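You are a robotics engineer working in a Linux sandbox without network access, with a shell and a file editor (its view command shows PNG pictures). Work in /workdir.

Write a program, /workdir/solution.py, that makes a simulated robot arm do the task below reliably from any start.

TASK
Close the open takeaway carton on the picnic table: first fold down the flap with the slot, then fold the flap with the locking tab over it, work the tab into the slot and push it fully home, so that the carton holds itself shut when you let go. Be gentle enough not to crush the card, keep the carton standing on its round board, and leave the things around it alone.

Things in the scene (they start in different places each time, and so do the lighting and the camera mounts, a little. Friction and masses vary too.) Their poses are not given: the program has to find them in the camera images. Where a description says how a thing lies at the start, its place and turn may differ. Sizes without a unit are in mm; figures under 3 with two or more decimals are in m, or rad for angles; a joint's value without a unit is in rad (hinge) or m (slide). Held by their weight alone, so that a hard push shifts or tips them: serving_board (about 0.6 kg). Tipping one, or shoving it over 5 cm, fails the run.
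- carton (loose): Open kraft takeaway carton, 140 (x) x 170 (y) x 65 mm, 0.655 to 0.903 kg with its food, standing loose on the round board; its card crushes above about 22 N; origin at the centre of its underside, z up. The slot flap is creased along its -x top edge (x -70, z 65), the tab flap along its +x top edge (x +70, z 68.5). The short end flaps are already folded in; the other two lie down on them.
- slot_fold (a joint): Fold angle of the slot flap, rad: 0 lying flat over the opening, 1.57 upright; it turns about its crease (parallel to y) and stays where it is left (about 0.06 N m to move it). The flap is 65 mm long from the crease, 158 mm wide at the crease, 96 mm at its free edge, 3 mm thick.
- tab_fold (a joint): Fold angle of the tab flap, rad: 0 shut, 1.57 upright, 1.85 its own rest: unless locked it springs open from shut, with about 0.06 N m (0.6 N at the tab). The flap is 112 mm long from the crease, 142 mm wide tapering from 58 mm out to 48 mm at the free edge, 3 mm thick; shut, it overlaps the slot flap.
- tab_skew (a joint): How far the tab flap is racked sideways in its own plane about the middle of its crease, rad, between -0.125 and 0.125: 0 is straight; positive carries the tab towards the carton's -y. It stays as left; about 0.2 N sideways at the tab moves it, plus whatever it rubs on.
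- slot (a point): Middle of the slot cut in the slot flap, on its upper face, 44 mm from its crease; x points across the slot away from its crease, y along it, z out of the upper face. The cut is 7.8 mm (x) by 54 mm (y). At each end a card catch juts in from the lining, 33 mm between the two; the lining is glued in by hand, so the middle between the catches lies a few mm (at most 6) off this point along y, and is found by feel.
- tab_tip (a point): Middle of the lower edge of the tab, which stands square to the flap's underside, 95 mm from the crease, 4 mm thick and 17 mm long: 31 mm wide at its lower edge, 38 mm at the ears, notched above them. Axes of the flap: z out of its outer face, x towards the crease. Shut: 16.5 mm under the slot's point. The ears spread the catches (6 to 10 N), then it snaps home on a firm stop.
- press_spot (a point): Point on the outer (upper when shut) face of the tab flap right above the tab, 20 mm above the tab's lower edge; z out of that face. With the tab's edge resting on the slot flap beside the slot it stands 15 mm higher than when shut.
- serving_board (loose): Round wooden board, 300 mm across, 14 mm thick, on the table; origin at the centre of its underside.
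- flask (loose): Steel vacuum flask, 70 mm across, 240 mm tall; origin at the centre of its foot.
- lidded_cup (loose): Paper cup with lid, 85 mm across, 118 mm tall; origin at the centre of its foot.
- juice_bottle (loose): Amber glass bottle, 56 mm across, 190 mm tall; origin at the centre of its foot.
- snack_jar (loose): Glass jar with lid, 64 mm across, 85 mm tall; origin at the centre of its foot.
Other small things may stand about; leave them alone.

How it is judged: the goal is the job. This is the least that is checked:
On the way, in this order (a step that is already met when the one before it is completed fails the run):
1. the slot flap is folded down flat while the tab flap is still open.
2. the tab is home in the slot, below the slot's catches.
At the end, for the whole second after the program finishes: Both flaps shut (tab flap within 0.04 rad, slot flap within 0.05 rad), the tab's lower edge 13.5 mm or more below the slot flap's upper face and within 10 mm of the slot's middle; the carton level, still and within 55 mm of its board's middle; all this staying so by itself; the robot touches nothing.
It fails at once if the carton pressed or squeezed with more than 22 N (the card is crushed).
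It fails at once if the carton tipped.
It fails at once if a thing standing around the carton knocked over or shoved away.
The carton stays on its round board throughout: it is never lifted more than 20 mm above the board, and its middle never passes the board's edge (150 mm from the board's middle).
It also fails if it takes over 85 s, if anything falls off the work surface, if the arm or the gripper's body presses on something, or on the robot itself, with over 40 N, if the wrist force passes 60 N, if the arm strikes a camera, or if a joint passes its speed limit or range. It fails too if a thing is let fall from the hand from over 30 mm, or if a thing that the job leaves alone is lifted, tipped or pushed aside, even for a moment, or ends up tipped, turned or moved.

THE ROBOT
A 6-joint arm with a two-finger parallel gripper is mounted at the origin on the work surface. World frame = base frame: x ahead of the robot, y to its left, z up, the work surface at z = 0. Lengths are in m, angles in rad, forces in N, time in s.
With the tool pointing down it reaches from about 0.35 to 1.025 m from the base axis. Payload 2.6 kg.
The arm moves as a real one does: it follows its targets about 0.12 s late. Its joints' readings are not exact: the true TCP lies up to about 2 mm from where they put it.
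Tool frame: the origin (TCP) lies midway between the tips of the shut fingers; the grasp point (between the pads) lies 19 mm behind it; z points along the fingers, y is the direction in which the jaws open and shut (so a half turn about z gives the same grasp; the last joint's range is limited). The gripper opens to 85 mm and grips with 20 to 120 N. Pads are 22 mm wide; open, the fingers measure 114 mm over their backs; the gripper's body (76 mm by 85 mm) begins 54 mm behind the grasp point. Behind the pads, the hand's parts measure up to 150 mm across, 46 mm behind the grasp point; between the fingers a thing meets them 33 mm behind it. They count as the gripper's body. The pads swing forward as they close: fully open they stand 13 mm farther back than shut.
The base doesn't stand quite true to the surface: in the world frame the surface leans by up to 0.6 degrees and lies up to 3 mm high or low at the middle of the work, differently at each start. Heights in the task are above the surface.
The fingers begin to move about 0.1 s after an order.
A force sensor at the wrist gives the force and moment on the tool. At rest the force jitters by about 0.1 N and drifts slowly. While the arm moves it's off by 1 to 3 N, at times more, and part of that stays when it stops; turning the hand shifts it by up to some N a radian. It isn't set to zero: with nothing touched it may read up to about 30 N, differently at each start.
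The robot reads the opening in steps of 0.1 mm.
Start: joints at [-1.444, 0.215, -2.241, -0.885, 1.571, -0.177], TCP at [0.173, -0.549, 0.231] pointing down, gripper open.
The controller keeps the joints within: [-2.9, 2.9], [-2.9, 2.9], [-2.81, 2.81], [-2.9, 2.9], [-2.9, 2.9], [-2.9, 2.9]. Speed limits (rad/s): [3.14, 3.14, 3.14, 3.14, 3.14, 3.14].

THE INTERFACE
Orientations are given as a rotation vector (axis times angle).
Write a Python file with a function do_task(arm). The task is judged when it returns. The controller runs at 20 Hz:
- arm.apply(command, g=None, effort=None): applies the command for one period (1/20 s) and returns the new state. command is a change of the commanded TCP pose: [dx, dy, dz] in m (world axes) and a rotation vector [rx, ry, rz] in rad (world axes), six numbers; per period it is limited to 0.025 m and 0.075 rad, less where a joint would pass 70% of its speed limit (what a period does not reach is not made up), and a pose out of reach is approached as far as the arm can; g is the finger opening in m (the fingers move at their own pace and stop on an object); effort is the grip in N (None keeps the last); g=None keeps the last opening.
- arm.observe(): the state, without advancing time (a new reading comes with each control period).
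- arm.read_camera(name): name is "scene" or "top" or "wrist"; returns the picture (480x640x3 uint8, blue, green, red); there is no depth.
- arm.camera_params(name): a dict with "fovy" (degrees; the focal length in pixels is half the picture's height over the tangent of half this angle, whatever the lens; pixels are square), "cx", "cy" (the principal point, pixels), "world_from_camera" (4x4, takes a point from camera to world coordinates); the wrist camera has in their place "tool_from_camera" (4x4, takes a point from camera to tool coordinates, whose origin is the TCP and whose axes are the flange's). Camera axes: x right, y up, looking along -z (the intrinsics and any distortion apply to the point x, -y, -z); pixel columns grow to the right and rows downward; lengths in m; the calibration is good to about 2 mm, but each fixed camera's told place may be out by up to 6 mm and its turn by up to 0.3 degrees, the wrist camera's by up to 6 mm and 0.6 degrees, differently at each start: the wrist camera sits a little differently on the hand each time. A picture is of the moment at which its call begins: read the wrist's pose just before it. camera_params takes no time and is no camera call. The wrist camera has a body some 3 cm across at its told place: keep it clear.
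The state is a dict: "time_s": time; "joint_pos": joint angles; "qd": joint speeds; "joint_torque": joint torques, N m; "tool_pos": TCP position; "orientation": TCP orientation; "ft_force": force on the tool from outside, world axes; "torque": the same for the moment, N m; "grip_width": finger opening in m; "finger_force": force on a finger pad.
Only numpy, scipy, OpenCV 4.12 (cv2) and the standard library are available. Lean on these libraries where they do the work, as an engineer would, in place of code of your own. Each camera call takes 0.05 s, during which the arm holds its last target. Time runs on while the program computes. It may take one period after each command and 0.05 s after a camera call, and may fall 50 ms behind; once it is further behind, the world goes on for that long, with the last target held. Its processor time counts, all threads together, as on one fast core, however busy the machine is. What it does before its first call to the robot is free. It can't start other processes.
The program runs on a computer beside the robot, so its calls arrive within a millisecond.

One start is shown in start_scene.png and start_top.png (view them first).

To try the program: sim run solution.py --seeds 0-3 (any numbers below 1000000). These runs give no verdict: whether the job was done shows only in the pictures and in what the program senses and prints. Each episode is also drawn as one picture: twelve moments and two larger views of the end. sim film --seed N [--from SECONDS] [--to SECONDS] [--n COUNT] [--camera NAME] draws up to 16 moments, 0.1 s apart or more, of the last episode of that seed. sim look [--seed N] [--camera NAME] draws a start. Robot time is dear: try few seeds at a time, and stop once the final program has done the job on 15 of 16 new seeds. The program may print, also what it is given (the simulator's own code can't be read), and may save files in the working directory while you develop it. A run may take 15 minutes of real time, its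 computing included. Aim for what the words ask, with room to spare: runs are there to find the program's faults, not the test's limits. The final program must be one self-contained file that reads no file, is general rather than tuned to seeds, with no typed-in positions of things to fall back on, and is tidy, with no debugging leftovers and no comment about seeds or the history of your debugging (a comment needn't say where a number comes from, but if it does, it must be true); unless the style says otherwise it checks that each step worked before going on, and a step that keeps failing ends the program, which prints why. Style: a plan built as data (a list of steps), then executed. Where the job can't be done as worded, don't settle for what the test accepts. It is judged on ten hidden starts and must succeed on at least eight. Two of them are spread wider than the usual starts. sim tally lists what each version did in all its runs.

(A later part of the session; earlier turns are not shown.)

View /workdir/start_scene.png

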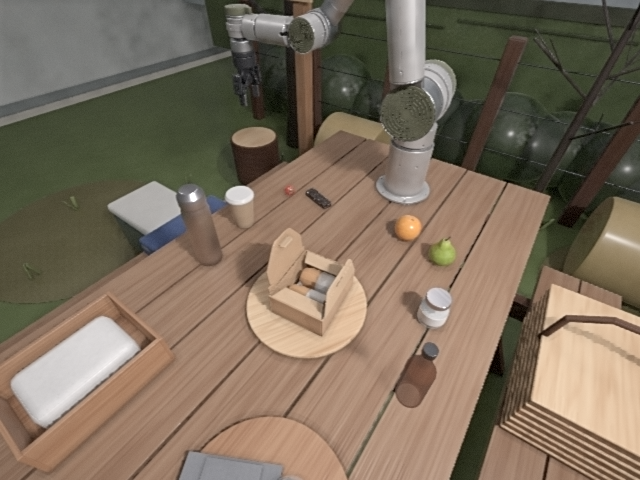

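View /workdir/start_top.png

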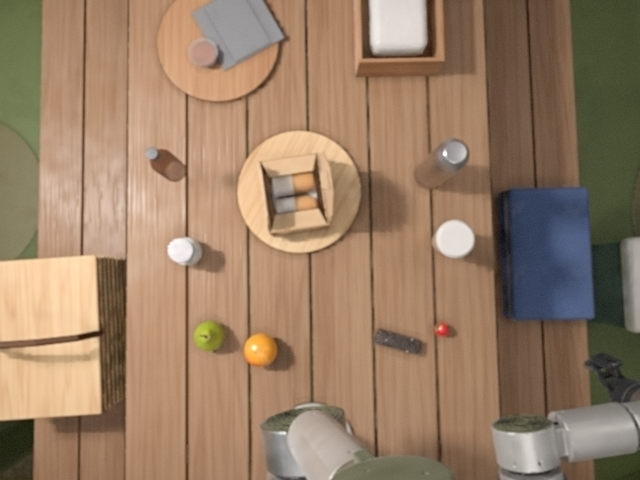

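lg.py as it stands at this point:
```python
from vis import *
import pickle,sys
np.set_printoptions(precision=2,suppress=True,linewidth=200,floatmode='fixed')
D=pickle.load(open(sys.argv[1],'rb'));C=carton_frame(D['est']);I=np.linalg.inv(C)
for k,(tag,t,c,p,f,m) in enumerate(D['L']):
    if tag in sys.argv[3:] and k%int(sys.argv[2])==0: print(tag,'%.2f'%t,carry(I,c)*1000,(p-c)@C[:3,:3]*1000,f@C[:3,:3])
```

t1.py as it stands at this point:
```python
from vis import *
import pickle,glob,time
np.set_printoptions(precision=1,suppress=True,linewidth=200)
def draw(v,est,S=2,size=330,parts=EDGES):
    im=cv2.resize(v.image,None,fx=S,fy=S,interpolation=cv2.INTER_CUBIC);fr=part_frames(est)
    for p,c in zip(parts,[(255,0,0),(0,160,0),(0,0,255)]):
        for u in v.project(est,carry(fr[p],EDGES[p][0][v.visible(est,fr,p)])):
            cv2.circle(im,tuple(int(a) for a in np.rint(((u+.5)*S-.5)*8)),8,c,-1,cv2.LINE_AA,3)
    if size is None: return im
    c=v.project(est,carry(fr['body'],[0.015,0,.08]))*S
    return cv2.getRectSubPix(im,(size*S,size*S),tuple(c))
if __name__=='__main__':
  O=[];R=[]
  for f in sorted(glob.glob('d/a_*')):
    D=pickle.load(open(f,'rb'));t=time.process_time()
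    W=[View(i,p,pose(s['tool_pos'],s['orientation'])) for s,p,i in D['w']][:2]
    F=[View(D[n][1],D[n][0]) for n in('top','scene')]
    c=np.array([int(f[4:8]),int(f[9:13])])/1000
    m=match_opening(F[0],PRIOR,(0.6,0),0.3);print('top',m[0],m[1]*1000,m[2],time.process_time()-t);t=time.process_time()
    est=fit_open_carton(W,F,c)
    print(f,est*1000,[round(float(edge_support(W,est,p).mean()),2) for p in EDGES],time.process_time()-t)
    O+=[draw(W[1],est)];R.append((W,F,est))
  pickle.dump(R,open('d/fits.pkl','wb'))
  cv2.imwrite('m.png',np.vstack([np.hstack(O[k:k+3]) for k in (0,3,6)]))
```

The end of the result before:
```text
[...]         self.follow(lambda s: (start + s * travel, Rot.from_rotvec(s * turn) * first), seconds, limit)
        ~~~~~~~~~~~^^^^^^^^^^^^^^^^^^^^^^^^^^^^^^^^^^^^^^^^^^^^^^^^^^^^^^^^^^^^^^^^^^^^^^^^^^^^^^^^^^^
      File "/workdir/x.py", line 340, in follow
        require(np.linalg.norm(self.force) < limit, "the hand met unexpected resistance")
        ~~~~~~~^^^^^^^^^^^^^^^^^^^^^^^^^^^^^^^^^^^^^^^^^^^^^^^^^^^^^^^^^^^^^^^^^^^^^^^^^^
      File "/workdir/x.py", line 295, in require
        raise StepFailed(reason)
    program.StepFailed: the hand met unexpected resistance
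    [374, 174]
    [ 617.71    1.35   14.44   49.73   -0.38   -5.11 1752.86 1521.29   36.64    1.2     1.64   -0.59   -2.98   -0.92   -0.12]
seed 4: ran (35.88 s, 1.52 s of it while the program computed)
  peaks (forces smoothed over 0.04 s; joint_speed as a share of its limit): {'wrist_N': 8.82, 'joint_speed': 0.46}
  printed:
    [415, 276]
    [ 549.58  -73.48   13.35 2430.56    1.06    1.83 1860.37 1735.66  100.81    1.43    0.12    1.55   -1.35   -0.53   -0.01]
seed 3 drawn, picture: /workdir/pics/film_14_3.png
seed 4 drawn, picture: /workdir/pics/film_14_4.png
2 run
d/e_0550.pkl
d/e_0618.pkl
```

```bash
cd /workdir; python3 lg.py d/e_0618.pkl 3 slot;python3 lg.py d/e_0618.pkl 1 slot_touch; echo; python3 lg.py d/e_0550.pkl 3 slot slot_touch tab air; python3 lg.py d/e_0550.pkl 2 tab_touch drag; python3 -c "
import pickle,cv2,numpy as np
V=pickle.load(open('d/e_0550.pkl','rb'))['V'];I=[V[k][0] for k in 's1 s2 t0 t1 t3 t4'.split()]
cv2.imwrite('m.png',np.vstack([np.hstack(I[:3]),np.hstack(I[3:])]))"
```

View /workdir/m.png

View /workdir/pics/film_14_4.png

```text
slot 10.22 [-97.70   0.00 116.65] [-6.33 -1.12  1.15] [-0.06 -0.13  0.38]
slot 10.38 [-94.14   0.00 116.68] [-3.23 -3.00  1.18] [0.27 0.20 0.01]
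slot 10.53 [-92.63   0.00 116.97] [-1.86 -2.74  0.83] [-0.37  0.01 -0.09]
slot 10.68 [-89.32   0.00 117.48] [-3.22 -2.17  0.55] [-1.38 -1.17 -0.36]
slot 10.82 [-84.32   0.00 117.93] [-4.17 -1.59  0.75] [-1.43 -0.68 -0.04]
slot 10.97 [-78.67   0.00 117.97] [-4.34 -1.34  1.19] [-0.86 -0.97 -0.02]
slot 11.12 [-72.35   0.00 117.31] [-4.85 -1.27  1.76] [-1.04 -0.77 -0.17]
slot 11.28 [-65.37   0.00 115.67] [-5.21 -1.25  2.61] [-1.15 -0.92  0.30]
slot 11.43 [-58.18   0.00 112.86] [-5.30 -1.16  3.51] [-0.69 -0.74  1.12]
slot 11.57 [-51.23   0.00 108.88] [-5.09 -1.11  4.36] [-0.66 -0.08  1.59]
slot 11.72 [-44.97   0.00 103.90] [-5.03 -0.99  4.62] [-0.20  0.15  1.25]
slot 11.88 [-39.70   0.00  98.25] [-5.37 -0.72  3.97] [0.08 0.15 1.11]
slot 12.03 [-35.59   0.00  92.38] [-4.05 -0.80  4.59] [-0.56  0.05  0.47]
slot 12.18 [-32.65   0.00  86.75] [-2.75 -0.89  4.80] [-0.62  0.34  0.93]
slot 12.32 [-30.71   0.00  81.79] [-1.66 -0.92  4.62] [-0.22  0.63  0.97]
slot 12.47 [-29.56   0.00  77.86] [-0.80 -0.95  4.09] [-0.05  0.47  0.89]
slot 12.62 [-28.97   0.00  75.20] [-0.32 -1.04  3.16] [0.49 0.29 0.88]
slot 12.78 [-28.74   0.00  73.96] [-0.07 -1.12  2.09] [0.65 0.20 0.93]
slot 12.93 [-28.73   0.00  73.88] [ 0.09 -1.13  1.35] [0.65 0.19 0.82]
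slot 13.07 [-28.73   0.00  73.88] [ 0.09 -1.11  1.30] [0.41 0.06 0.83]
slot 13.22 [-28.73   0.00  73.88] [ 0.10 -1.11  1.31] [0.43 0.09 0.92]
slot_touch 13.28 [-28.73   0.00  73.68] [ 0.12 -1.12  1.52] [ 0.32 -0.06  0.87]
slot_touch 13.32 [-28.73   0.00  73.48] [ 0.07 -1.11  1.69] [0.40 0.14 0.90]
slot_touch 13.38 [-28.73   0.00  73.28] [ 0.14 -1.14  1.88] [ 0.42 -0.07  1.29]
slot_touch 13.43 [-28.73  -0.00  73.08] [ 0.13 -1.14  1.82] [ 0.51 -0.03  1.15]
slot_touch 13.47 [-28.73  -0.00  72.88] [ 0.19 -1.12  1.81] [ 0.70 -0.03  1.06]
slot_touch 13.53 [-28.73  -0.00  72.68] [ 0.13 -1.10  1.72] [ 0.73 -0.12  0.80]
slot_touch 13.57 [-28.73  -0.00  72.48] [ 0.12 -1.10  1.71] [0.52 0.05 0.74]
slot_touch 13.62 [-28.73  -0.00  72.28] [ 0.11 -1.11  1.68] [ 0.75 -0.15  0.86]
slot_touch 13.68 [-28.73  -0.00  72.08] [ 0.11 -1.10  1.70] [ 0.77 -0.06  0.91]
slot_touch 13.72 [-28.73  -0.00  71.88] [ 0.06 -1.11  1.67] [0.66 0.13 0.91]
slot_touch 13.78 [-28.73  -0.00  71.68] [ 0.04 -1.18  1.65] [0.58 0.11 1.18]
slot_touch 13.82 [-28.73  -0.00  71.48] [ 0.07 -1.19  1.68] [0.73 0.01 1.08]
slot_touch 13.88 [-28.73  -0.00  71.28] [ 0.07 -1.18  1.68] [0.59 0.08 0.96]
slot_touch 13.93 [-28.73  -0.00  71.08] [ 0.05 -1.18  1.66] [0.76 0.24 0.88]
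slot_touch 13.97 [-28.73  -0.00  70.88] [ 0.08 -1.17  1.67] [0.59 0.31 0.97]
slot_touch 14.03 [-28.73  -0.00  70.68] [ 0.05 -1.21  1.68] [0.51 0.22 1.09]
slot_touch 14.07 [-28.73  -0.00  70.48] [ 0.05 -1.19  1.69] [0.42 0.25 1.09]
slot_touch 14.12 [-28.73  -0.00  70.28] [ 0.06 -1.17  1.70] [0.58 0.30 0.99]
slot_touch 14.18 [-28.73  -0.00  70.08] [ 0.06 -1.24  1.69] [0.76 0.11 0.97]
slot_touch 14.22 [-28.73  -0.00  69.88] [ 0.09 -1.26  1.71] [ 0.85 -0.01  1.04]
slot_touch 14.28 [-28.73  -0.00  69.68] [ 0.08 -1.22  1.70] [0.71 0.21 0.93]
slot_touch 14.32 [-28.73  -0.00  69.48] [ 0.04 -1.18  1.68] [0.77 0.14 0.95]
slot_touch 14.38 [-28.73  -0.00  69.28] [ 0.03 -1.19  1.66] [0.79 0.20 1.02]
slot_touch 14.43 [-28.73  -0.00  69.08] [ 0.04 -1.20  1.67] [0.89 0.08 0.97]
slot_touch 14.47 [-28.73  -0.00  68.88] [ 0.07 -1.19  1.70] [ 0.83 -0.05  0.93]
slot_touch 14.53 [-28.73  -0.00  68.68] [ 0.05 -1.23  1.68] [0.80 0.28 0.85]
slot_touch 14.57 [-28.73  -0.00  68.48] [-0.03 -1.26  1.63] [0.64 0.19 0.95]
slot_touch 14.62 [-28.73  -0.00  68.28] [-0.03 -1.26  1.63] [0.74 0.19 0.92]
slot_touch 14.68 [-28.73  -0.00  68.08] [ 0.01 -1.29  1.67] [0.60 0.16 0.85]
slot_touch 14.72 [-28.73  -0.00  67.88] [-0.02 -1.26  1.64] [0.55 0.25 0.93]
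slot_touch 14.78 [-28.73  -0.00  67.68] [ 0.00 -1.28  1.67] [0.69 0.24 0.93]
slot_touch 14.82 [-28.73  -0.00  67.48] [-0.01 -1.29  1.66] [0.57 0.15 0.96]
slot_touch 14.88 [-28.73  -0.00  67.28] [ 0.00 -1.26  1.69] [0.67 0.13 0.95]
slot_touch 14.93 [-28.73  -0.00  67.08] [-0.02 -1.33  1.66] [0.60 0.03 0.87]
slot_touch 14.97 [-28.73  -0.00  66.88] [ 0.00 -1.28  1.66] [0.63 0.18 0.89]
slot_touch 15.03 [-28.73  -0.00  66.68] [-0.03 -1.34  1.66] [0.56 0.01 0.77]
slot_touch 15.07 [-28.73  -0.00  66.48] [-0.05 -1.30  1.62] [ 0.65 -0.15  0.89]
slot_touch 15.12 [-28.73  -0.00  66.28] [-0.05 -1.31  1.63] [ 0.84 -0.05  0.93]
slot_touch 15.18 [-28.73  -0.00  66.08] [-0.00 -1.31  1.70] [0.86 0.03 1.09]
slot_touch 15.22 [-28.73  -0.00  65.88] [-0.04 -1.32  1.65] [ 0.68 -0.03  0.97]
slot_touch 15.28 [-28.73  -0.00  65.68] [-0.05 -1.31  1.64] [ 0.68 -0.02  0.93]
slot_touch 15.32 [-28.73  -0.00  65.48] [-0.03 -1.28  1.67] [0.72 0.04 0.99]
slot_touch 15.38 [-28.73  -0.00  65.28] [-0.01 -1.29  1.67] [0.97 0.08 0.99]
slot_touch 15.43 [-28.73  -0.00  65.08] [-0.08 -1.31  1.62] [0.86 0.05 0.95]
slot_touch 15.47 [-28.73  -0.00  64.88] [-0.08 -1.28  1.60] [ 0.90 -0.00  0.88]
slot_touch 15.53 [-28.73  -0.00  64.68] [-0.09 -1.28  1.62] [ 1.03 -0.07  0.88]
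slot_touch 15.57 [-28.73  -0.00  64.48] [-0.06 -1.35  1.63] [ 0.91 -0.14  0.77]
slot_touch 15.62 [-28.73  -0.00  64.28] [-0.03 -1.31  1.69] [0.85 0.11 1.84]
slot_touch 15.68 [-28.73  -0.00  64.08] [-0.03 -1.30  1.79] [-0.57  0.30  3.47]
slot_touch 15.72 [-28.73  -0.00  63.88] [ 0.05 -1.29  1.95] [-2.07  0.40  5.60]
slot_touch 15.78 [-28.73  -0.00  63.88] [ 0.09 -1.34  1.88] [-3.40  0.75  7.48]
slot_touch 15.82 [-28.73  -0.00  63.88] [ 0.12 -1.32  1.85] [-4.49  0.74  9.07]
slot_touch 15.88 [-28.73  -0.00  63.88] [ 0.08 -1.34  1.78] [-4.96  0.87  9.50]
slot_touch 15.93 [-28.73  -0.00  63.88] [ 0.12 -1.35  1.80] [-5.09  0.89  9.62]
slot_touch 15.97 [-28.73  -0.00  63.88] [ 0.11 -1.33  1.78] [-5.09  0.91  9.59]
slot_touch 16.02 [-28.73  -0.00  63.88] [ 0.12 -1.34  1.80] [-5.26  0.84  9.56]
slot_touch 16.07 [-28.73  -0.00  63.88] [ 0.09 -1.35  1.78] [-5.16  0.96  9.50]
slot_touch 16.12 [-28.73  -0.00  63.88] [ 0.11 -1.35  1.80] [-5.09  0.88  9.58]

slot 9.88 [-107.54    0.00  114.87] [-6.93  3.11  7.12] [-0.15  0.12  0.09]
slot 10.03 [-101.00    0.00  114.87] [-7.61  5.03  3.47] [ 0.05  0.80 -0.51]
slot 10.18 [-100.05    0.00  115.16] [-4.15  4.66  4.04] [0.17 0.08 0.22]
slot 10.32 [-97.23   0.00 115.96] [-5.84  3.80  5.38] [ 0.01  0.04 -0.52]
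slot 10.47 [-92.56   0.00 116.98] [-7.11  3.42  5.68] [-0.92  0.33 -1.12]
slot 10.62 [-86.16  -0.00 117.81] [-8.34  3.26  6.10] [-0.91  0.82 -1.04]
slot 10.78 [-79.05   0.00 117.99] [-8.77  3.08  6.89] [-1.20  0.96 -1.27]
slot 10.93 [-71.71   0.00 117.20] [-9.20  3.00  7.86] [-1.08  0.65 -0.44]
slot 11.07 [-63.90   0.00 115.19] [-9.71  2.80  9.05] [-0.34  0.17  1.52]
slot 11.22 [-56.13   0.00 111.82] [-9.40  2.66  9.86] [-0.37  0.06  1.64]
slot 11.38 [-48.91   0.00 107.21] [-9.14  2.63 11.83] [-0.33 -0.15 -0.67]
slot 11.53 [-42.67   0.00 101.63] [-9.38  2.37 14.84] [-0.38  0.09  0.89]
slot 11.68 [-37.67   0.00  95.55] [-7.62  2.53 13.28] [-0.34 -0.49  0.98]
slot 11.82 [-33.97   0.00  89.49] [-6.26  2.70 12.01] [ 0.43 -0.16  1.39]
slot 11.97 [-31.48   0.00  83.96] [-5.15  2.78 11.06] [ 0.04 -0.61  1.34]
slot 12.12 [-29.97   0.00  79.38] [-4.36  2.85 10.14] [ 0.76 -0.21  0.90]
slot 12.28 [-29.15   0.00  76.07] [-3.79  2.92  9.08] [ 0.89 -0.47  1.01]
slot 12.43 [-28.79   0.00  74.24] [-3.40  2.91  7.93] [ 0.92 -0.04  0.86]
slot 12.57 [-28.73   0.00  73.88] [-3.23  2.84  6.93] [ 0.87 -0.18  0.88]
slot 12.72 [-28.73   0.00  73.88] [-3.27  2.88  6.82] [ 0.59 -0.09  0.47]
slot 12.88 [-28.73   0.00  73.88] [-3.27  2.86  6.82] [ 0.41 -0.06  0.38]
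slot_touch 13.03 [-28.73   0.00  73.48] [-3.31  2.85  7.25] [ 0.33 -0.04  0.21]
slot_touch 13.18 [-28.73   0.00  72.88] [-3.47  2.99  7.45] [ 0.52 -0.21  0.78]
slot_touch 13.32 [-28.73   0.00  72.28] [-3.34  2.96  7.29] [ 1.02 -0.14  1.24]
slot_touch 13.47 [-28.73   0.00  71.68] [-3.30  2.98  7.19] [ 0.97 -0.20  1.07]
slot_touch 13.62 [-28.73   0.00  71.08] [-3.09  3.05  7.09] [ 0.88 -0.52  0.76]
slot_touch 13.78 [-28.73   0.00  70.48] [-3.11  3.02  7.13] [ 1.04 -0.30  0.86]
slot_touch 13.93 [-28.73   0.00  69.88] [-3.32  3.18  7.28] [ 0.13 -0.36  0.82]
slot_touch 14.07 [-28.73   0.00  69.28] [-3.27  3.19  7.19] [ 0.08 -0.54  0.78]
slot_touch 14.22 [-28.73   0.00  68.68] [-3.29  3.21  7.20] [ 0.09 -0.24  0.77]
slot_touch 14.38 [-28.73   0.00  68.08] [-3.28  3.19  7.22] [ 0.22 -0.13  0.81]
slot_touch 14.53 [-28.73   0.00  67.48] [-3.26  3.20  7.19] [ 0.16 -0.11  0.93]
slot_touch 14.68 [-28.73   0.00  66.88] [-3.27  3.22  7.17] [ 0.44 -0.17  0.84]
slot_touch 14.82 [-28.73   0.00  66.28] [-3.22  3.18  7.18] [0.45 0.07 0.95]
slot_touch 14.97 [-28.73   0.00  65.68] [-3.17  3.19  7.12] [0.97 0.07 1.00]
slot_touch 15.12 [-28.73   0.00  65.08] [-3.10  3.20  7.08] [1.35 0.11 1.00]
slot_touch 15.28 [-28.73   0.00  64.48] [-3.06  3.23  7.04] [1.19 0.35 1.15]
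slot_touch 15.43 [-28.73   0.00  63.88] [-3.10  3.20  7.10] [1.47 0.13 1.24]
slot_touch 15.57 [-28.73   0.00  63.48] [-3.18  3.11  7.29] [5.28 2.57 7.12]
slot_touch 15.72 [-28.73   0.00  63.48] [-3.36  3.00  7.28] [4.67 2.42 7.70]
slot_touch 15.88 [-28.73   0.00  63.48] [-3.35  2.99  7.29] [4.75 2.36 7.66]
tab 20.32 [109.91  -9.58 165.74] [-2.54  2.89  7.27] [-0.09  0.12 -0.11]
tab 20.48 [101.82  -9.58 165.74] [5.81 3.05 5.47] [ 1.32  0.19 -0.45]
tab 20.62 [100.53  -9.58 165.80] [-0.88  1.96  6.80] [-0.49  0.02  0.17]
tab 20.77 [ 98.82  -9.58 166.11] [-0.98  2.45  6.42] [0.55 0.00 0.12]
tab 20.93 [ 95.65  -9.58 166.61] [-0.40  2.78  6.41] [ 0.56  0.26 -0.21]
tab 21.07 [ 91.08  -9.58 167.17] [0.43 2.98 6.33] [ 0.65 -0.21 -0.13]
tab 21.23 [ 85.18  -9.58 167.62] [1.36 3.09 6.36] [ 0.48 -0.31 -0.52]
tab 21.38 [ 78.56  -9.58 167.76] [1.77 3.10 6.58] [ 0.32 -0.05 -0.12]
tab 21.52 [ 71.29  -9.58 167.41] [2.31 3.15 6.93] [ 0.83  0.21 -0.58]
tab 21.68 [ 63.24  -9.58 166.40] [2.90 3.17 7.47] [ 0.64  0.09 -0.14]
tab 21.82 [ 54.63  -9.58 164.56] [3.30 3.12 8.13] [ 0.92  0.32 -0.52]
tab 21.98 [ 45.71  -9.58 161.79] [3.68 3.25 8.60] [0.45 0.48 1.21]
tab 22.12 [ 36.76  -9.58 158.04] [4.57 3.66 8.37] [0.65 0.17 0.15]
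tab 22.27 [ 28.05  -9.58 153.34] [4.14 3.57 9.31] [ 0.34  0.22 -1.07]
tab 22.43 [ 19.83  -9.58 147.80] [ 3.31  3.36 10.43] [ 0.72 -0.11 -0.37]
tab 22.57 [ 12.33  -9.58 141.58] [ 2.51  3.28 11.21] [ 0.36  0.20 -0.52]
tab 22.73 [  5.70  -9.58 134.91] [ 1.75  3.26 11.63] [0.91 0.45 0.36]
tab 22.88 [  0.03  -9.58 128.07] [ 0.91  3.24 11.88] [0.09 0.63 0.19]
tab 23.02 [ -4.65  -9.58 121.33] [ 0.08  3.27 11.86] [ 0.52 -0.09  0.50]
tab 23.18 [ -8.38  -9.58 114.97] [-0.76  3.23 11.68] [0.08 0.13 0.48]
tab 23.32 [-11.23  -9.58 109.22] [-1.50  3.26 11.27] [-0.14  0.15  0.50]
tab 23.48 [-13.32  -9.58 104.32] [-1.95  3.28 10.47] [-0.46  0.41  0.81]
tab 23.62 [-14.76  -9.58 100.44] [-2.28  3.13  9.64] [-0.38  0.34  0.74]
tab 23.77 [-15.67  -9.58  97.70] [-2.62  3.06  8.80] [-0.68  0.27  0.79]
tab 23.93 [-16.13  -9.58  96.20] [-2.89  3.10  7.78] [-0.56  0.47  0.59]
air 24.07 [-16.22  -9.58  95.91] [-3.22  3.07  6.94] [-0.49  0.24  0.87]
air 24.23 [-16.22  -9.58  95.91] [-3.25  3.00  6.81] [-0.24  0.36  0.82]
air 24.38 [-16.22  -9.58  95.91] [-3.28  2.98  6.87] [-0.27  0.40  0.76]
air 24.57 [-16.22  -9.27  95.91] [-3.27  2.68  6.85] [-0.14  0.41  0.70]
air 24.73 [-16.22  -7.80  95.91] [-3.49  1.58  6.85] [ 0.91 -0.24  0.40]
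air 24.88 [-16.22  -5.58  95.91] [-4.84  0.54  7.35] [0.37 0.11 0.19]
air 25.02 [-16.22  -3.35  95.91] [-5.00  0.73  6.97] [-0.96  0.13  0.48]
air 25.18 [-16.22  -1.88  95.91] [-3.64  1.91  5.68] [-0.48 -0.18  0.64]
air 25.32 [-16.22  -1.58  95.91] [-3.09  3.03  5.12] [-0.51  0.14  0.58]
air 25.48 [-16.22  -1.58  95.91] [-2.80  3.21  5.44] [ 0.16  0.20 -0.27]
air 25.62 [-16.22  -1.58  95.91] [-2.99  3.13  6.19] [ 0.08  0.14 -0.21]
air 25.82 [-16.22  -1.88  95.91] [-3.19  3.42  6.59] [ 0.01  0.01 -0.14]
air 25.98 [-16.22  -3.35  95.91] [-3.13  4.86  6.56] [ 0.09  0.07 -0.02]
air 26.12 [-16.22  -5.58  95.91] [-3.13  7.03  6.60] [-0.03  0.33  0.04]
air 26.27 [-16.22  -7.80  95.91] [-3.65  6.43  7.74] [ 0.12  0.19 -0.50]
air 26.43 [-16.22  -9.27  95.91] [-4.08  4.63  8.58] [ 0.23  0.27 -0.27]
air 26.57 [-16.22  -9.58  95.91] [-3.99  3.17  8.82] [-0.14  0.24 -0.09]
air 26.73 [-16.22  -9.58  95.91] [-3.97  2.82  8.43] [-0.39  0.31  0.82]
air 26.88 [-16.22  -9.58  95.91] [-3.64  2.93  7.49] [-0.15 -0.05  0.81]
tab_touch 27.02 [-16.22  -9.58  95.71] [-3.49  2.96  7.28] [-0.32  0.10  0.68]
tab_touch 27.12 [-16.22  -9.58  95.31] [-3.39  3.01  7.38] [-0.18 -0.07  0.70]
tab_touch 27.23 [-16.22  -9.58  94.91] [-3.16  3.13  7.02] [-0.36 -0.06  0.82]
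tab_touch 27.32 [-16.22  -9.58  94.51] [-2.90  3.18  6.72] [-0.49 -0.31  0.91]
tab_touch 27.43 [-16.22  -9.58  94.11] [-2.64  3.29  6.40] [-0.43 -0.17  0.78]
tab_touch 27.52 [-16.22  -9.58  93.71] [-2.63  3.35  6.35] [-0.11  0.14  0.65]
tab_touch 27.62 [-16.22  -9.58  93.31] [-2.79  3.18  6.56] [0.64 0.43 0.43]
tab_touch 27.73 [-16.22  -9.58  92.91] [-3.05  3.06  6.86] [0.73 0.49 0.50]
tab_touch 27.82 [-16.22  -9.58  92.51] [-3.27  2.99  7.06] [0.78 0.48 0.60]
tab_touch 27.93 [-16.22  -9.58  92.11] [-3.41  2.94  7.22] [0.87 0.28 0.54]
tab_touch 28.02 [-16.22  -9.58  91.71] [-3.51  2.91  7.33] [0.94 0.43 0.31]
tab_touch 28.12 [-16.22  -9.58  91.31] [-3.62  2.86  7.41] [0.89 0.33 0.37]
tab_touch 28.23 [-16.22  -9.58  90.91] [-3.63  2.80  7.44] [0.93 0.52 0.35]
tab_touch 28.32 [-16.22  -9.58  90.51] [-3.76  2.80  7.53] [0.57 0.55 0.45]
tab_touch 28.43 [-16.22  -9.58  90.11] [-3.82  2.81  7.54] [0.52 0.30 0.65]
tab_touch 28.52 [-16.22  -9.58  89.71] [-3.93  2.76  7.66] [0.40 0.52 0.45]
tab_touch 28.62 [-16.22  -9.58  89.31] [-3.94  2.75  7.67] [0.34 0.45 0.62]
tab_touch 28.73 [-16.22  -9.58  88.91] [-4.06  2.74  7.74] [0.08 0.56 0.75]
tab_touch 28.82 [-16.22  -9.58  88.51] [-4.12  2.73  7.75] [0.08 0.33 0.57]
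tab_touch 28.93 [-16.22  -9.58  88.11] [-4.16  2.70  7.81] [-0.09  0.32  0.72]
tab_touch 29.02 [-16.22  -9.58  87.71] [-3.90  2.82  7.66] [-0.33 -0.01  0.93]
tab_touch 29.12 [-16.22  -9.58  87.31] [-3.52  2.80  7.48] [-0.44 -0.09  0.66]
tab_touch 29.23 [-16.22  -9.58  86.91] [-3.40  2.80  7.41] [-0.57  0.18  0.66]
tab_touch 29.32 [-16.22  -9.58  86.51] [-3.31  2.85  7.33] [-0.64  0.31  0.69]
tab_touch 29.43 [-16.22  -9.58  86.11] [-3.28  2.84  7.31] [-0.63 -0.09  0.72]
tab_touch 29.52 [-16.22  -9.58  85.71] [-3.23  2.85  7.25] [-0.60  0.21  0.64]
tab_touch 29.62 [-16.22  -9.58  85.31] [-3.22  2.88  7.27] [-0.51  0.01  0.80]
tab_touch 29.73 [-16.22  -9.58  84.91] [-3.21  2.87  7.24] [-0.67  0.13  0.64]
tab_touch 29.82 [-16.22  -9.58  84.51] [-3.19  2.90  7.20] [-0.72  0.16  0.66]
tab_touch 29.93 [-16.22  -9.58  84.11] [-3.17  2.91  7.21] [-0.74  0.20  0.73]
tab_touch 30.02 [-16.22  -9.58  83.71] [-3.27  2.88  7.29] [-0.70  0.45  1.43]
tab_touch 30.12 [-16.22  -9.58  83.31] [-3.36  2.84  7.46] [-0.05  0.61  2.31]
tab_touch 30.23 [-16.22  -9.58  83.11] [-3.42  2.84  7.37] [0.44 0.68 3.79]
tab_touch 30.32 [-16.22  -9.58  83.11] [-3.48  2.81  7.21] [0.72 0.81 4.69]
tab_touch 30.43 [-16.22  -9.58  83.11] [-3.50  2.83  7.16] [0.58 0.76 4.92]
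tab_touch 30.52 [-16.22  -9.58  83.11] [-3.49  2.83  7.13] [0.45 0.75 5.16]
drag 30.68 [-16.22  -9.38  83.21] [-3.48  2.63  7.01] [0.40 0.65 5.42]
drag 30.77 [-16.22  -8.98  83.42] [-3.45  2.25  6.80] [-0.25  0.47  5.45]
drag 30.88 [-16.22  -8.58  83.63] [-3.39  1.91  6.59] [-1.38 -0.05  5.52]
drag 30.98 [-16.22  -8.18  83.84] [-3.32  1.56  6.39] [-2.46 -0.41  5.53]
drag 31.07 [-16.22  -7.78  84.06] [-3.27  1.25  6.17] [-3.46 -0.74  5.57]
drag 31.18 [-16.22  -7.38  84.28] [-3.22  0.90  5.91] [-4.34 -0.97  5.79]
drag 31.27 [-16.22  -6.98  84.52] [-3.12  0.60  5.64] [-4.75 -1.29  6.05]
drag 31.38 [-16.22  -6.58  84.77] [-3.09  0.35  5.36] [-4.29 -1.91  6.58]
drag 31.48 [-16.22  -6.18  85.04] [-2.92  0.19  4.98] [-4.37 -2.91  6.70]
drag 31.57 [-16.22  -5.78  85.33] [-2.79 -0.01  4.56] [-4.39 -3.39  7.44]
drag 31.68 [-16.22  -5.38  85.66] [-2.60  0.09  4.28] [-3.14 -3.07  6.75]
drag 31.77 [-16.22  -4.98  85.92] [-2.29  0.17  4.06] [-3.20 -2.63  5.18]
drag 31.88 [-16.22  -4.58  86.10] [-2.04  0.48  4.08] [-2.06 -2.31  3.38]
drag 31.98 [-16.22  -4.18  86.14] [-1.74  1.49  4.40] [-0.78 -0.59  1.10]
drag 32.08 [-16.22  -3.78  86.07] [-1.71  2.23  4.88] [0.13 0.06 0.02]
drag 32.17 [-16.22  -3.38  85.94] [-2.28  2.59  5.65] [ 0.10  0.13 -0.21]
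drag 32.27 [-16.22  -2.98  85.81] [-2.69  2.69  6.14] [ 0.06  0.16 -0.24]
drag 32.38 [-16.22  -2.58  85.68] [-2.79  2.79  6.29] [ 0.03 -0.06 -0.16]
drag 32.48 [-16.22  -2.18  85.55] [-2.78  2.76  6.35] [ 0.07 -0.20 -0.02]
drag 32.58 [-16.22  -1.78  85.44] [-2.78  2.84  6.35] [-0.07 -0.04  0.47]
drag 32.67 [-16.22  -1.38  85.35] [-2.71  2.89  6.28] [-0.42 -0.24  0.55]
drag 32.77 [-16.22  -0.98  85.26] [-2.72  2.81  6.39] [ 0.08 -0.22  0.44]
drag 32.88 [-16.22  -0.58  85.16] [-2.81  2.74  6.60] [ 0.37 -0.00  0.01]
drag 32.98 [-16.22  -0.18  85.04] [-3.03  2.69  6.90] [ 0.21  0.21 -0.04]
drag 33.08 [-16.22   0.22  84.91] [-3.17  2.60  7.12] [ 0.20  0.10 -0.12]
drag 33.17 [-16.22   0.62  84.78] [-3.36  2.56  7.38] [ 0.20 -0.08 -0.08]
drag 33.27 [-16.22   1.02  84.66] [-3.47  2.52  7.57] [-0.08  0.13 -0.02]
drag 33.38 [-16.22   1.42  84.54] [-3.54  2.47  7.71] [ 0.07  0.04 -0.10]
drag 33.48 [-16.22   1.82  84.41] [-3.60  2.49  7.86] [ 0.16 -0.03 -0.18]
drag 33.58 [-16.22   2.22  84.28] [-3.65  2.42  7.98] [ 0.12 -0.07 -0.14]
drag 33.67 [-16.22   2.62  84.15] [-3.72  2.43  8.14] [-0.00 -0.17 -0.11]
drag 33.77 [-16.22   3.02  84.02] [-3.79  2.40  8.28] [-0.06 -0.24 -0.05]
drag 33.88 [-16.22   3.42  83.90] [-3.80  2.33  8.31] [-0.03 -0.38  0.19]
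drag 33.98 [-16.22   3.82  83.81] [-3.79  2.46  7.87] [-0.42 -0.03  0.79]
drag 34.08 [-16.22   4.22  83.72] [-3.71  2.49  7.49] [-0.71 -0.11  0.52]
drag 34.17 [-16.22   4.42  83.68] [-3.61  2.74  7.22] [-1.02 -0.07  0.97]
drag 34.27 [-16.22   4.42  83.68] [-3.57  2.98  7.07] [-1.07 -0.27  1.08]
drag 34.38 [-16.22   4.42  83.68] [-3.57  3.02  7.06] [-1.09 -0.17  1.33]
drag 34.48 [-16.22   4.42  83.68] [-3.50  3.04  6.97] [-1.09 -0.24  1.31]
```

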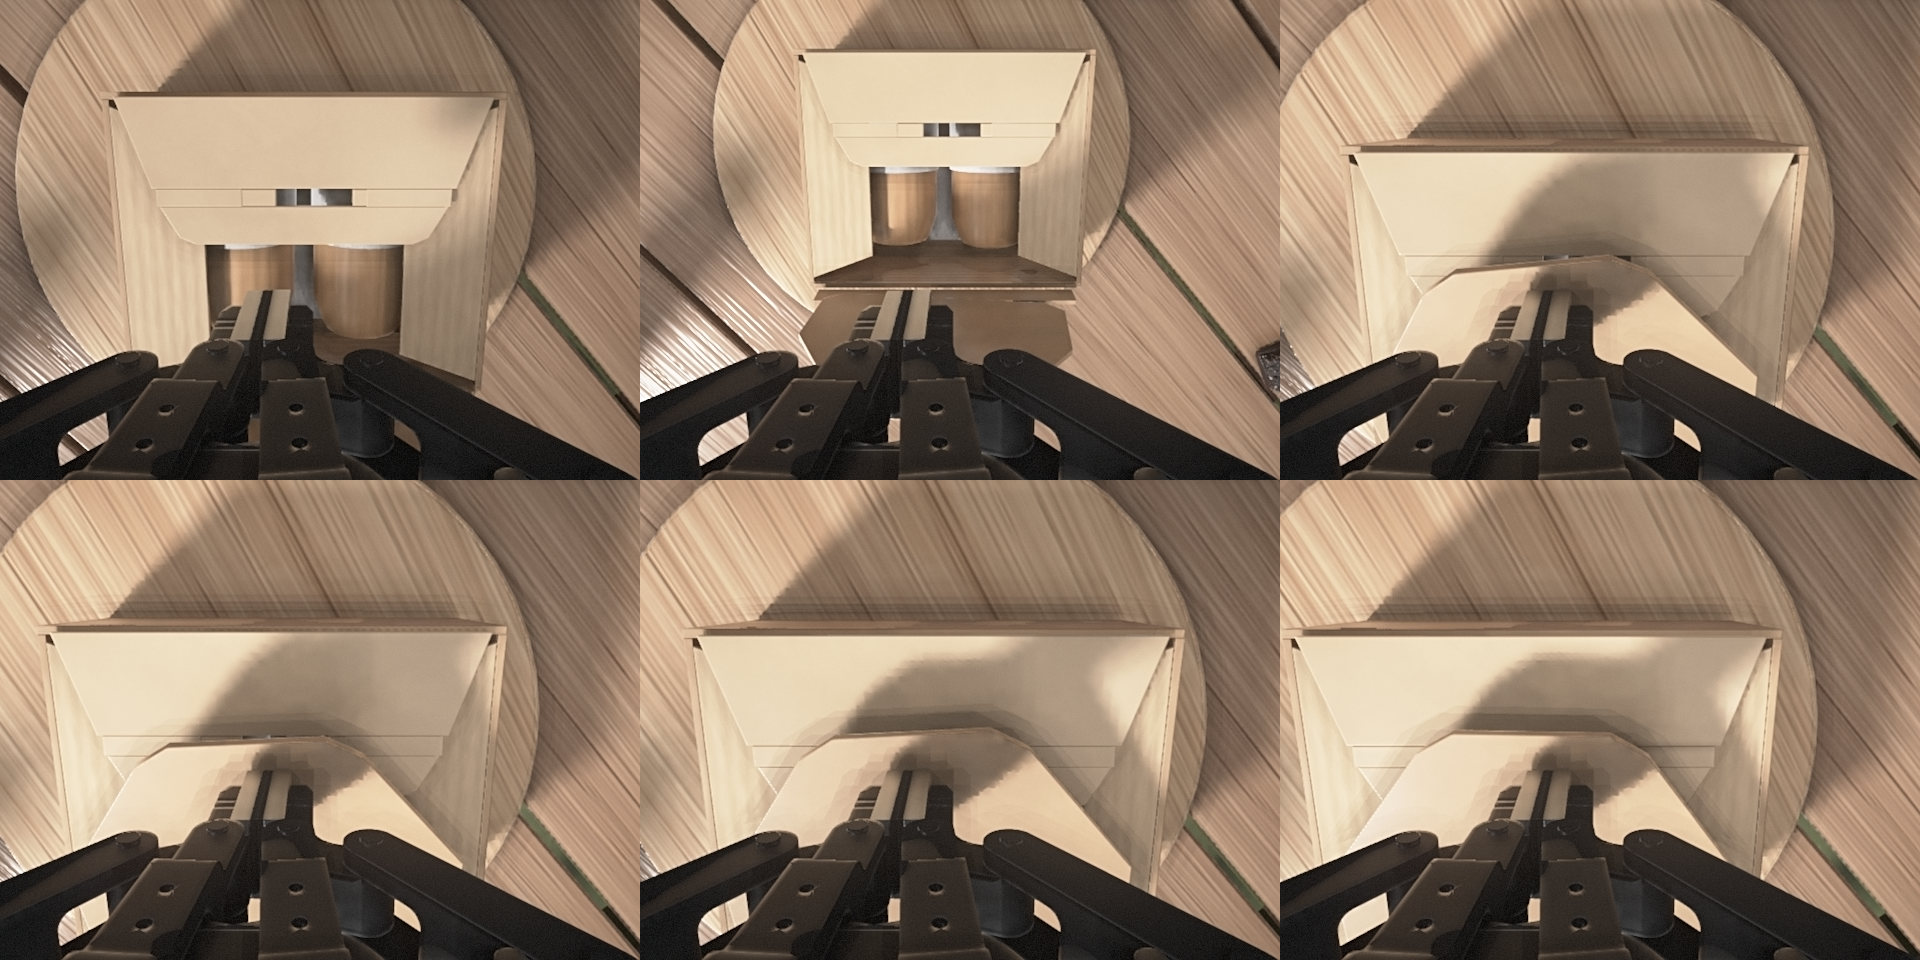

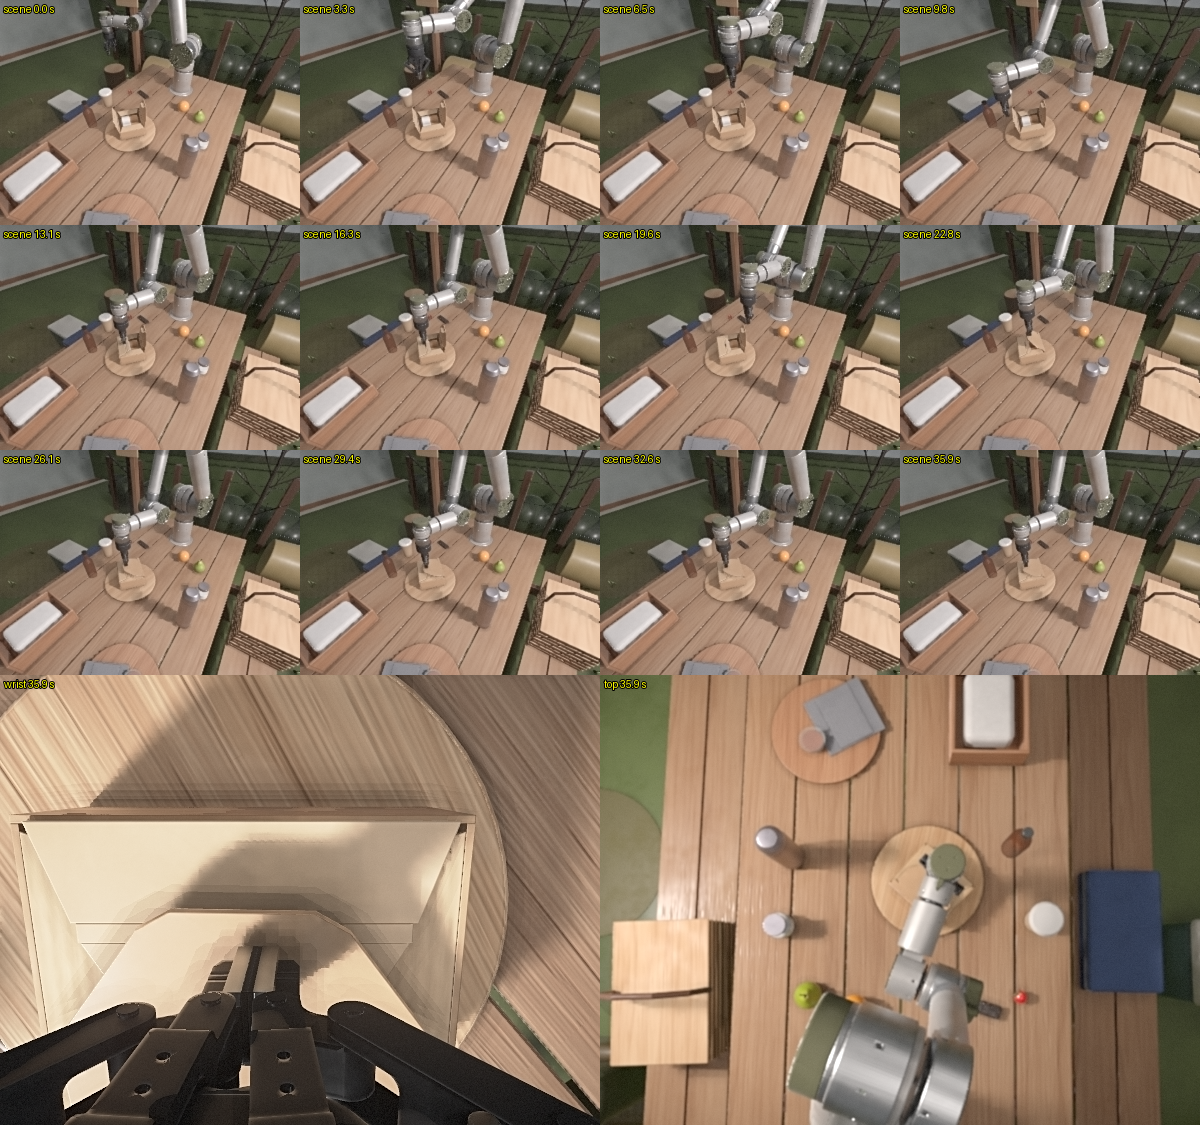

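```bash
cd /workdir; cat > t2.py <<'E'
from t1 import *
D=pickle.load(open('d/e_0550.pkl','rb'));est=changed(D['est'],SLOT,0);V={k:View(*v) for k,v in D['V'].items()}
def rect(v,est,part,x0=-10,x1=120):
    a,b=np.meshgrid(np.arange(-90,90,.2),np.arange(x0,x1,.2))
    im=cv2.remap(v.image,v.project(est,carry(part_frames(est)[part],np.stack([b,a,a*0+z],-1)*MM)).astype('f4'),None,cv2.INTER_CUBIC)
    im[::50,::3]=(255,0,0);im[::3,::50]=(255,0,0);return im
O=[];z=1.5
for k in('s2','s1'):
    e=refine([V[k]],est,['body'],[X,Y,Z,YAW],PRIOR,SPREAD);print(k,e*1000);O.append(rect(V[k],e,'slot'))
for k in('t0','t1','t2','t3','t4'):
    t=time.process_time()
    e=changed(est,TAB,0.29 if k<'t3' else 0.16);e=refine([V[k]],e,['body','slot'],[X,Y,Z,YAW],PRIOR,SPREAD)
    e=scan([V[k]],e,'tab',SKEW,np.linspace(-.125,.125,26));e=refine([V[k]],e,['tab'],[TAB,SKEW],PRIOR,SPREAD);print(k,e*1000,time.process_time()-t)
    if k in('t0','t4'):O.append(rect(V[k],e,'tab'))
R=pickle.load(open('d/fits.pkl','rb'));z=-1.5
O+=[rect(R[2][0][1],R[2][2],'tab'),rect(R[6][0][0],R[6][2],'tab')]
cv2.imwrite('m.png',np.vstack([np.hstack(O[k:k+2]) for k in (0,2,4)]))
E
python3 t2.py
```

View /workdir/m.png

```text
s2 [ 549.4  -73.5   12.9 2430.1    1.1    1.8    0.  1735.7  100.8    1.4    0.1    1.5   -1.3   -0.5   -0. ]
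s1 [ 549.   -73.9   14.2 2431.4    1.1    1.8    0.  1735.7  100.8    1.4    0.1    1.5   -1.3   -0.5   -0. ]
t0 [ 548.6  -74.    13.9 2430.5    1.1    1.8    0.   252.9  116.2    1.4    0.1    1.5   -1.3   -0.5   -0. ] 0.0695414900000002
t1 [ 548.7  -74.    13.9 2430.2    1.1    1.8    0.   248.8   57.5    1.4    0.1    1.5   -1.3   -0.5   -0. ] 0.07909699999999997
t2 [ 548.7  -74.1   14.  2431.3    1.1    1.8    0.   256.9   52.9    1.4    0.1    1.5   -1.3   -0.5   -0. ] 0.08066149999999994
t3 [ 548.7  -74.1   14.  2429.1    1.1    1.8    0.   121.4   41.     1.4    0.1    1.5   -1.3   -0.5   -0. ] 0.08192922999999985
t4 [ 548.7  -74.    14.  2429.8    1.1    1.8    0.   128.8   18.     1.4    0.1    1.5   -1.3   -0.5   -0. ] 0.07563259999999983
```

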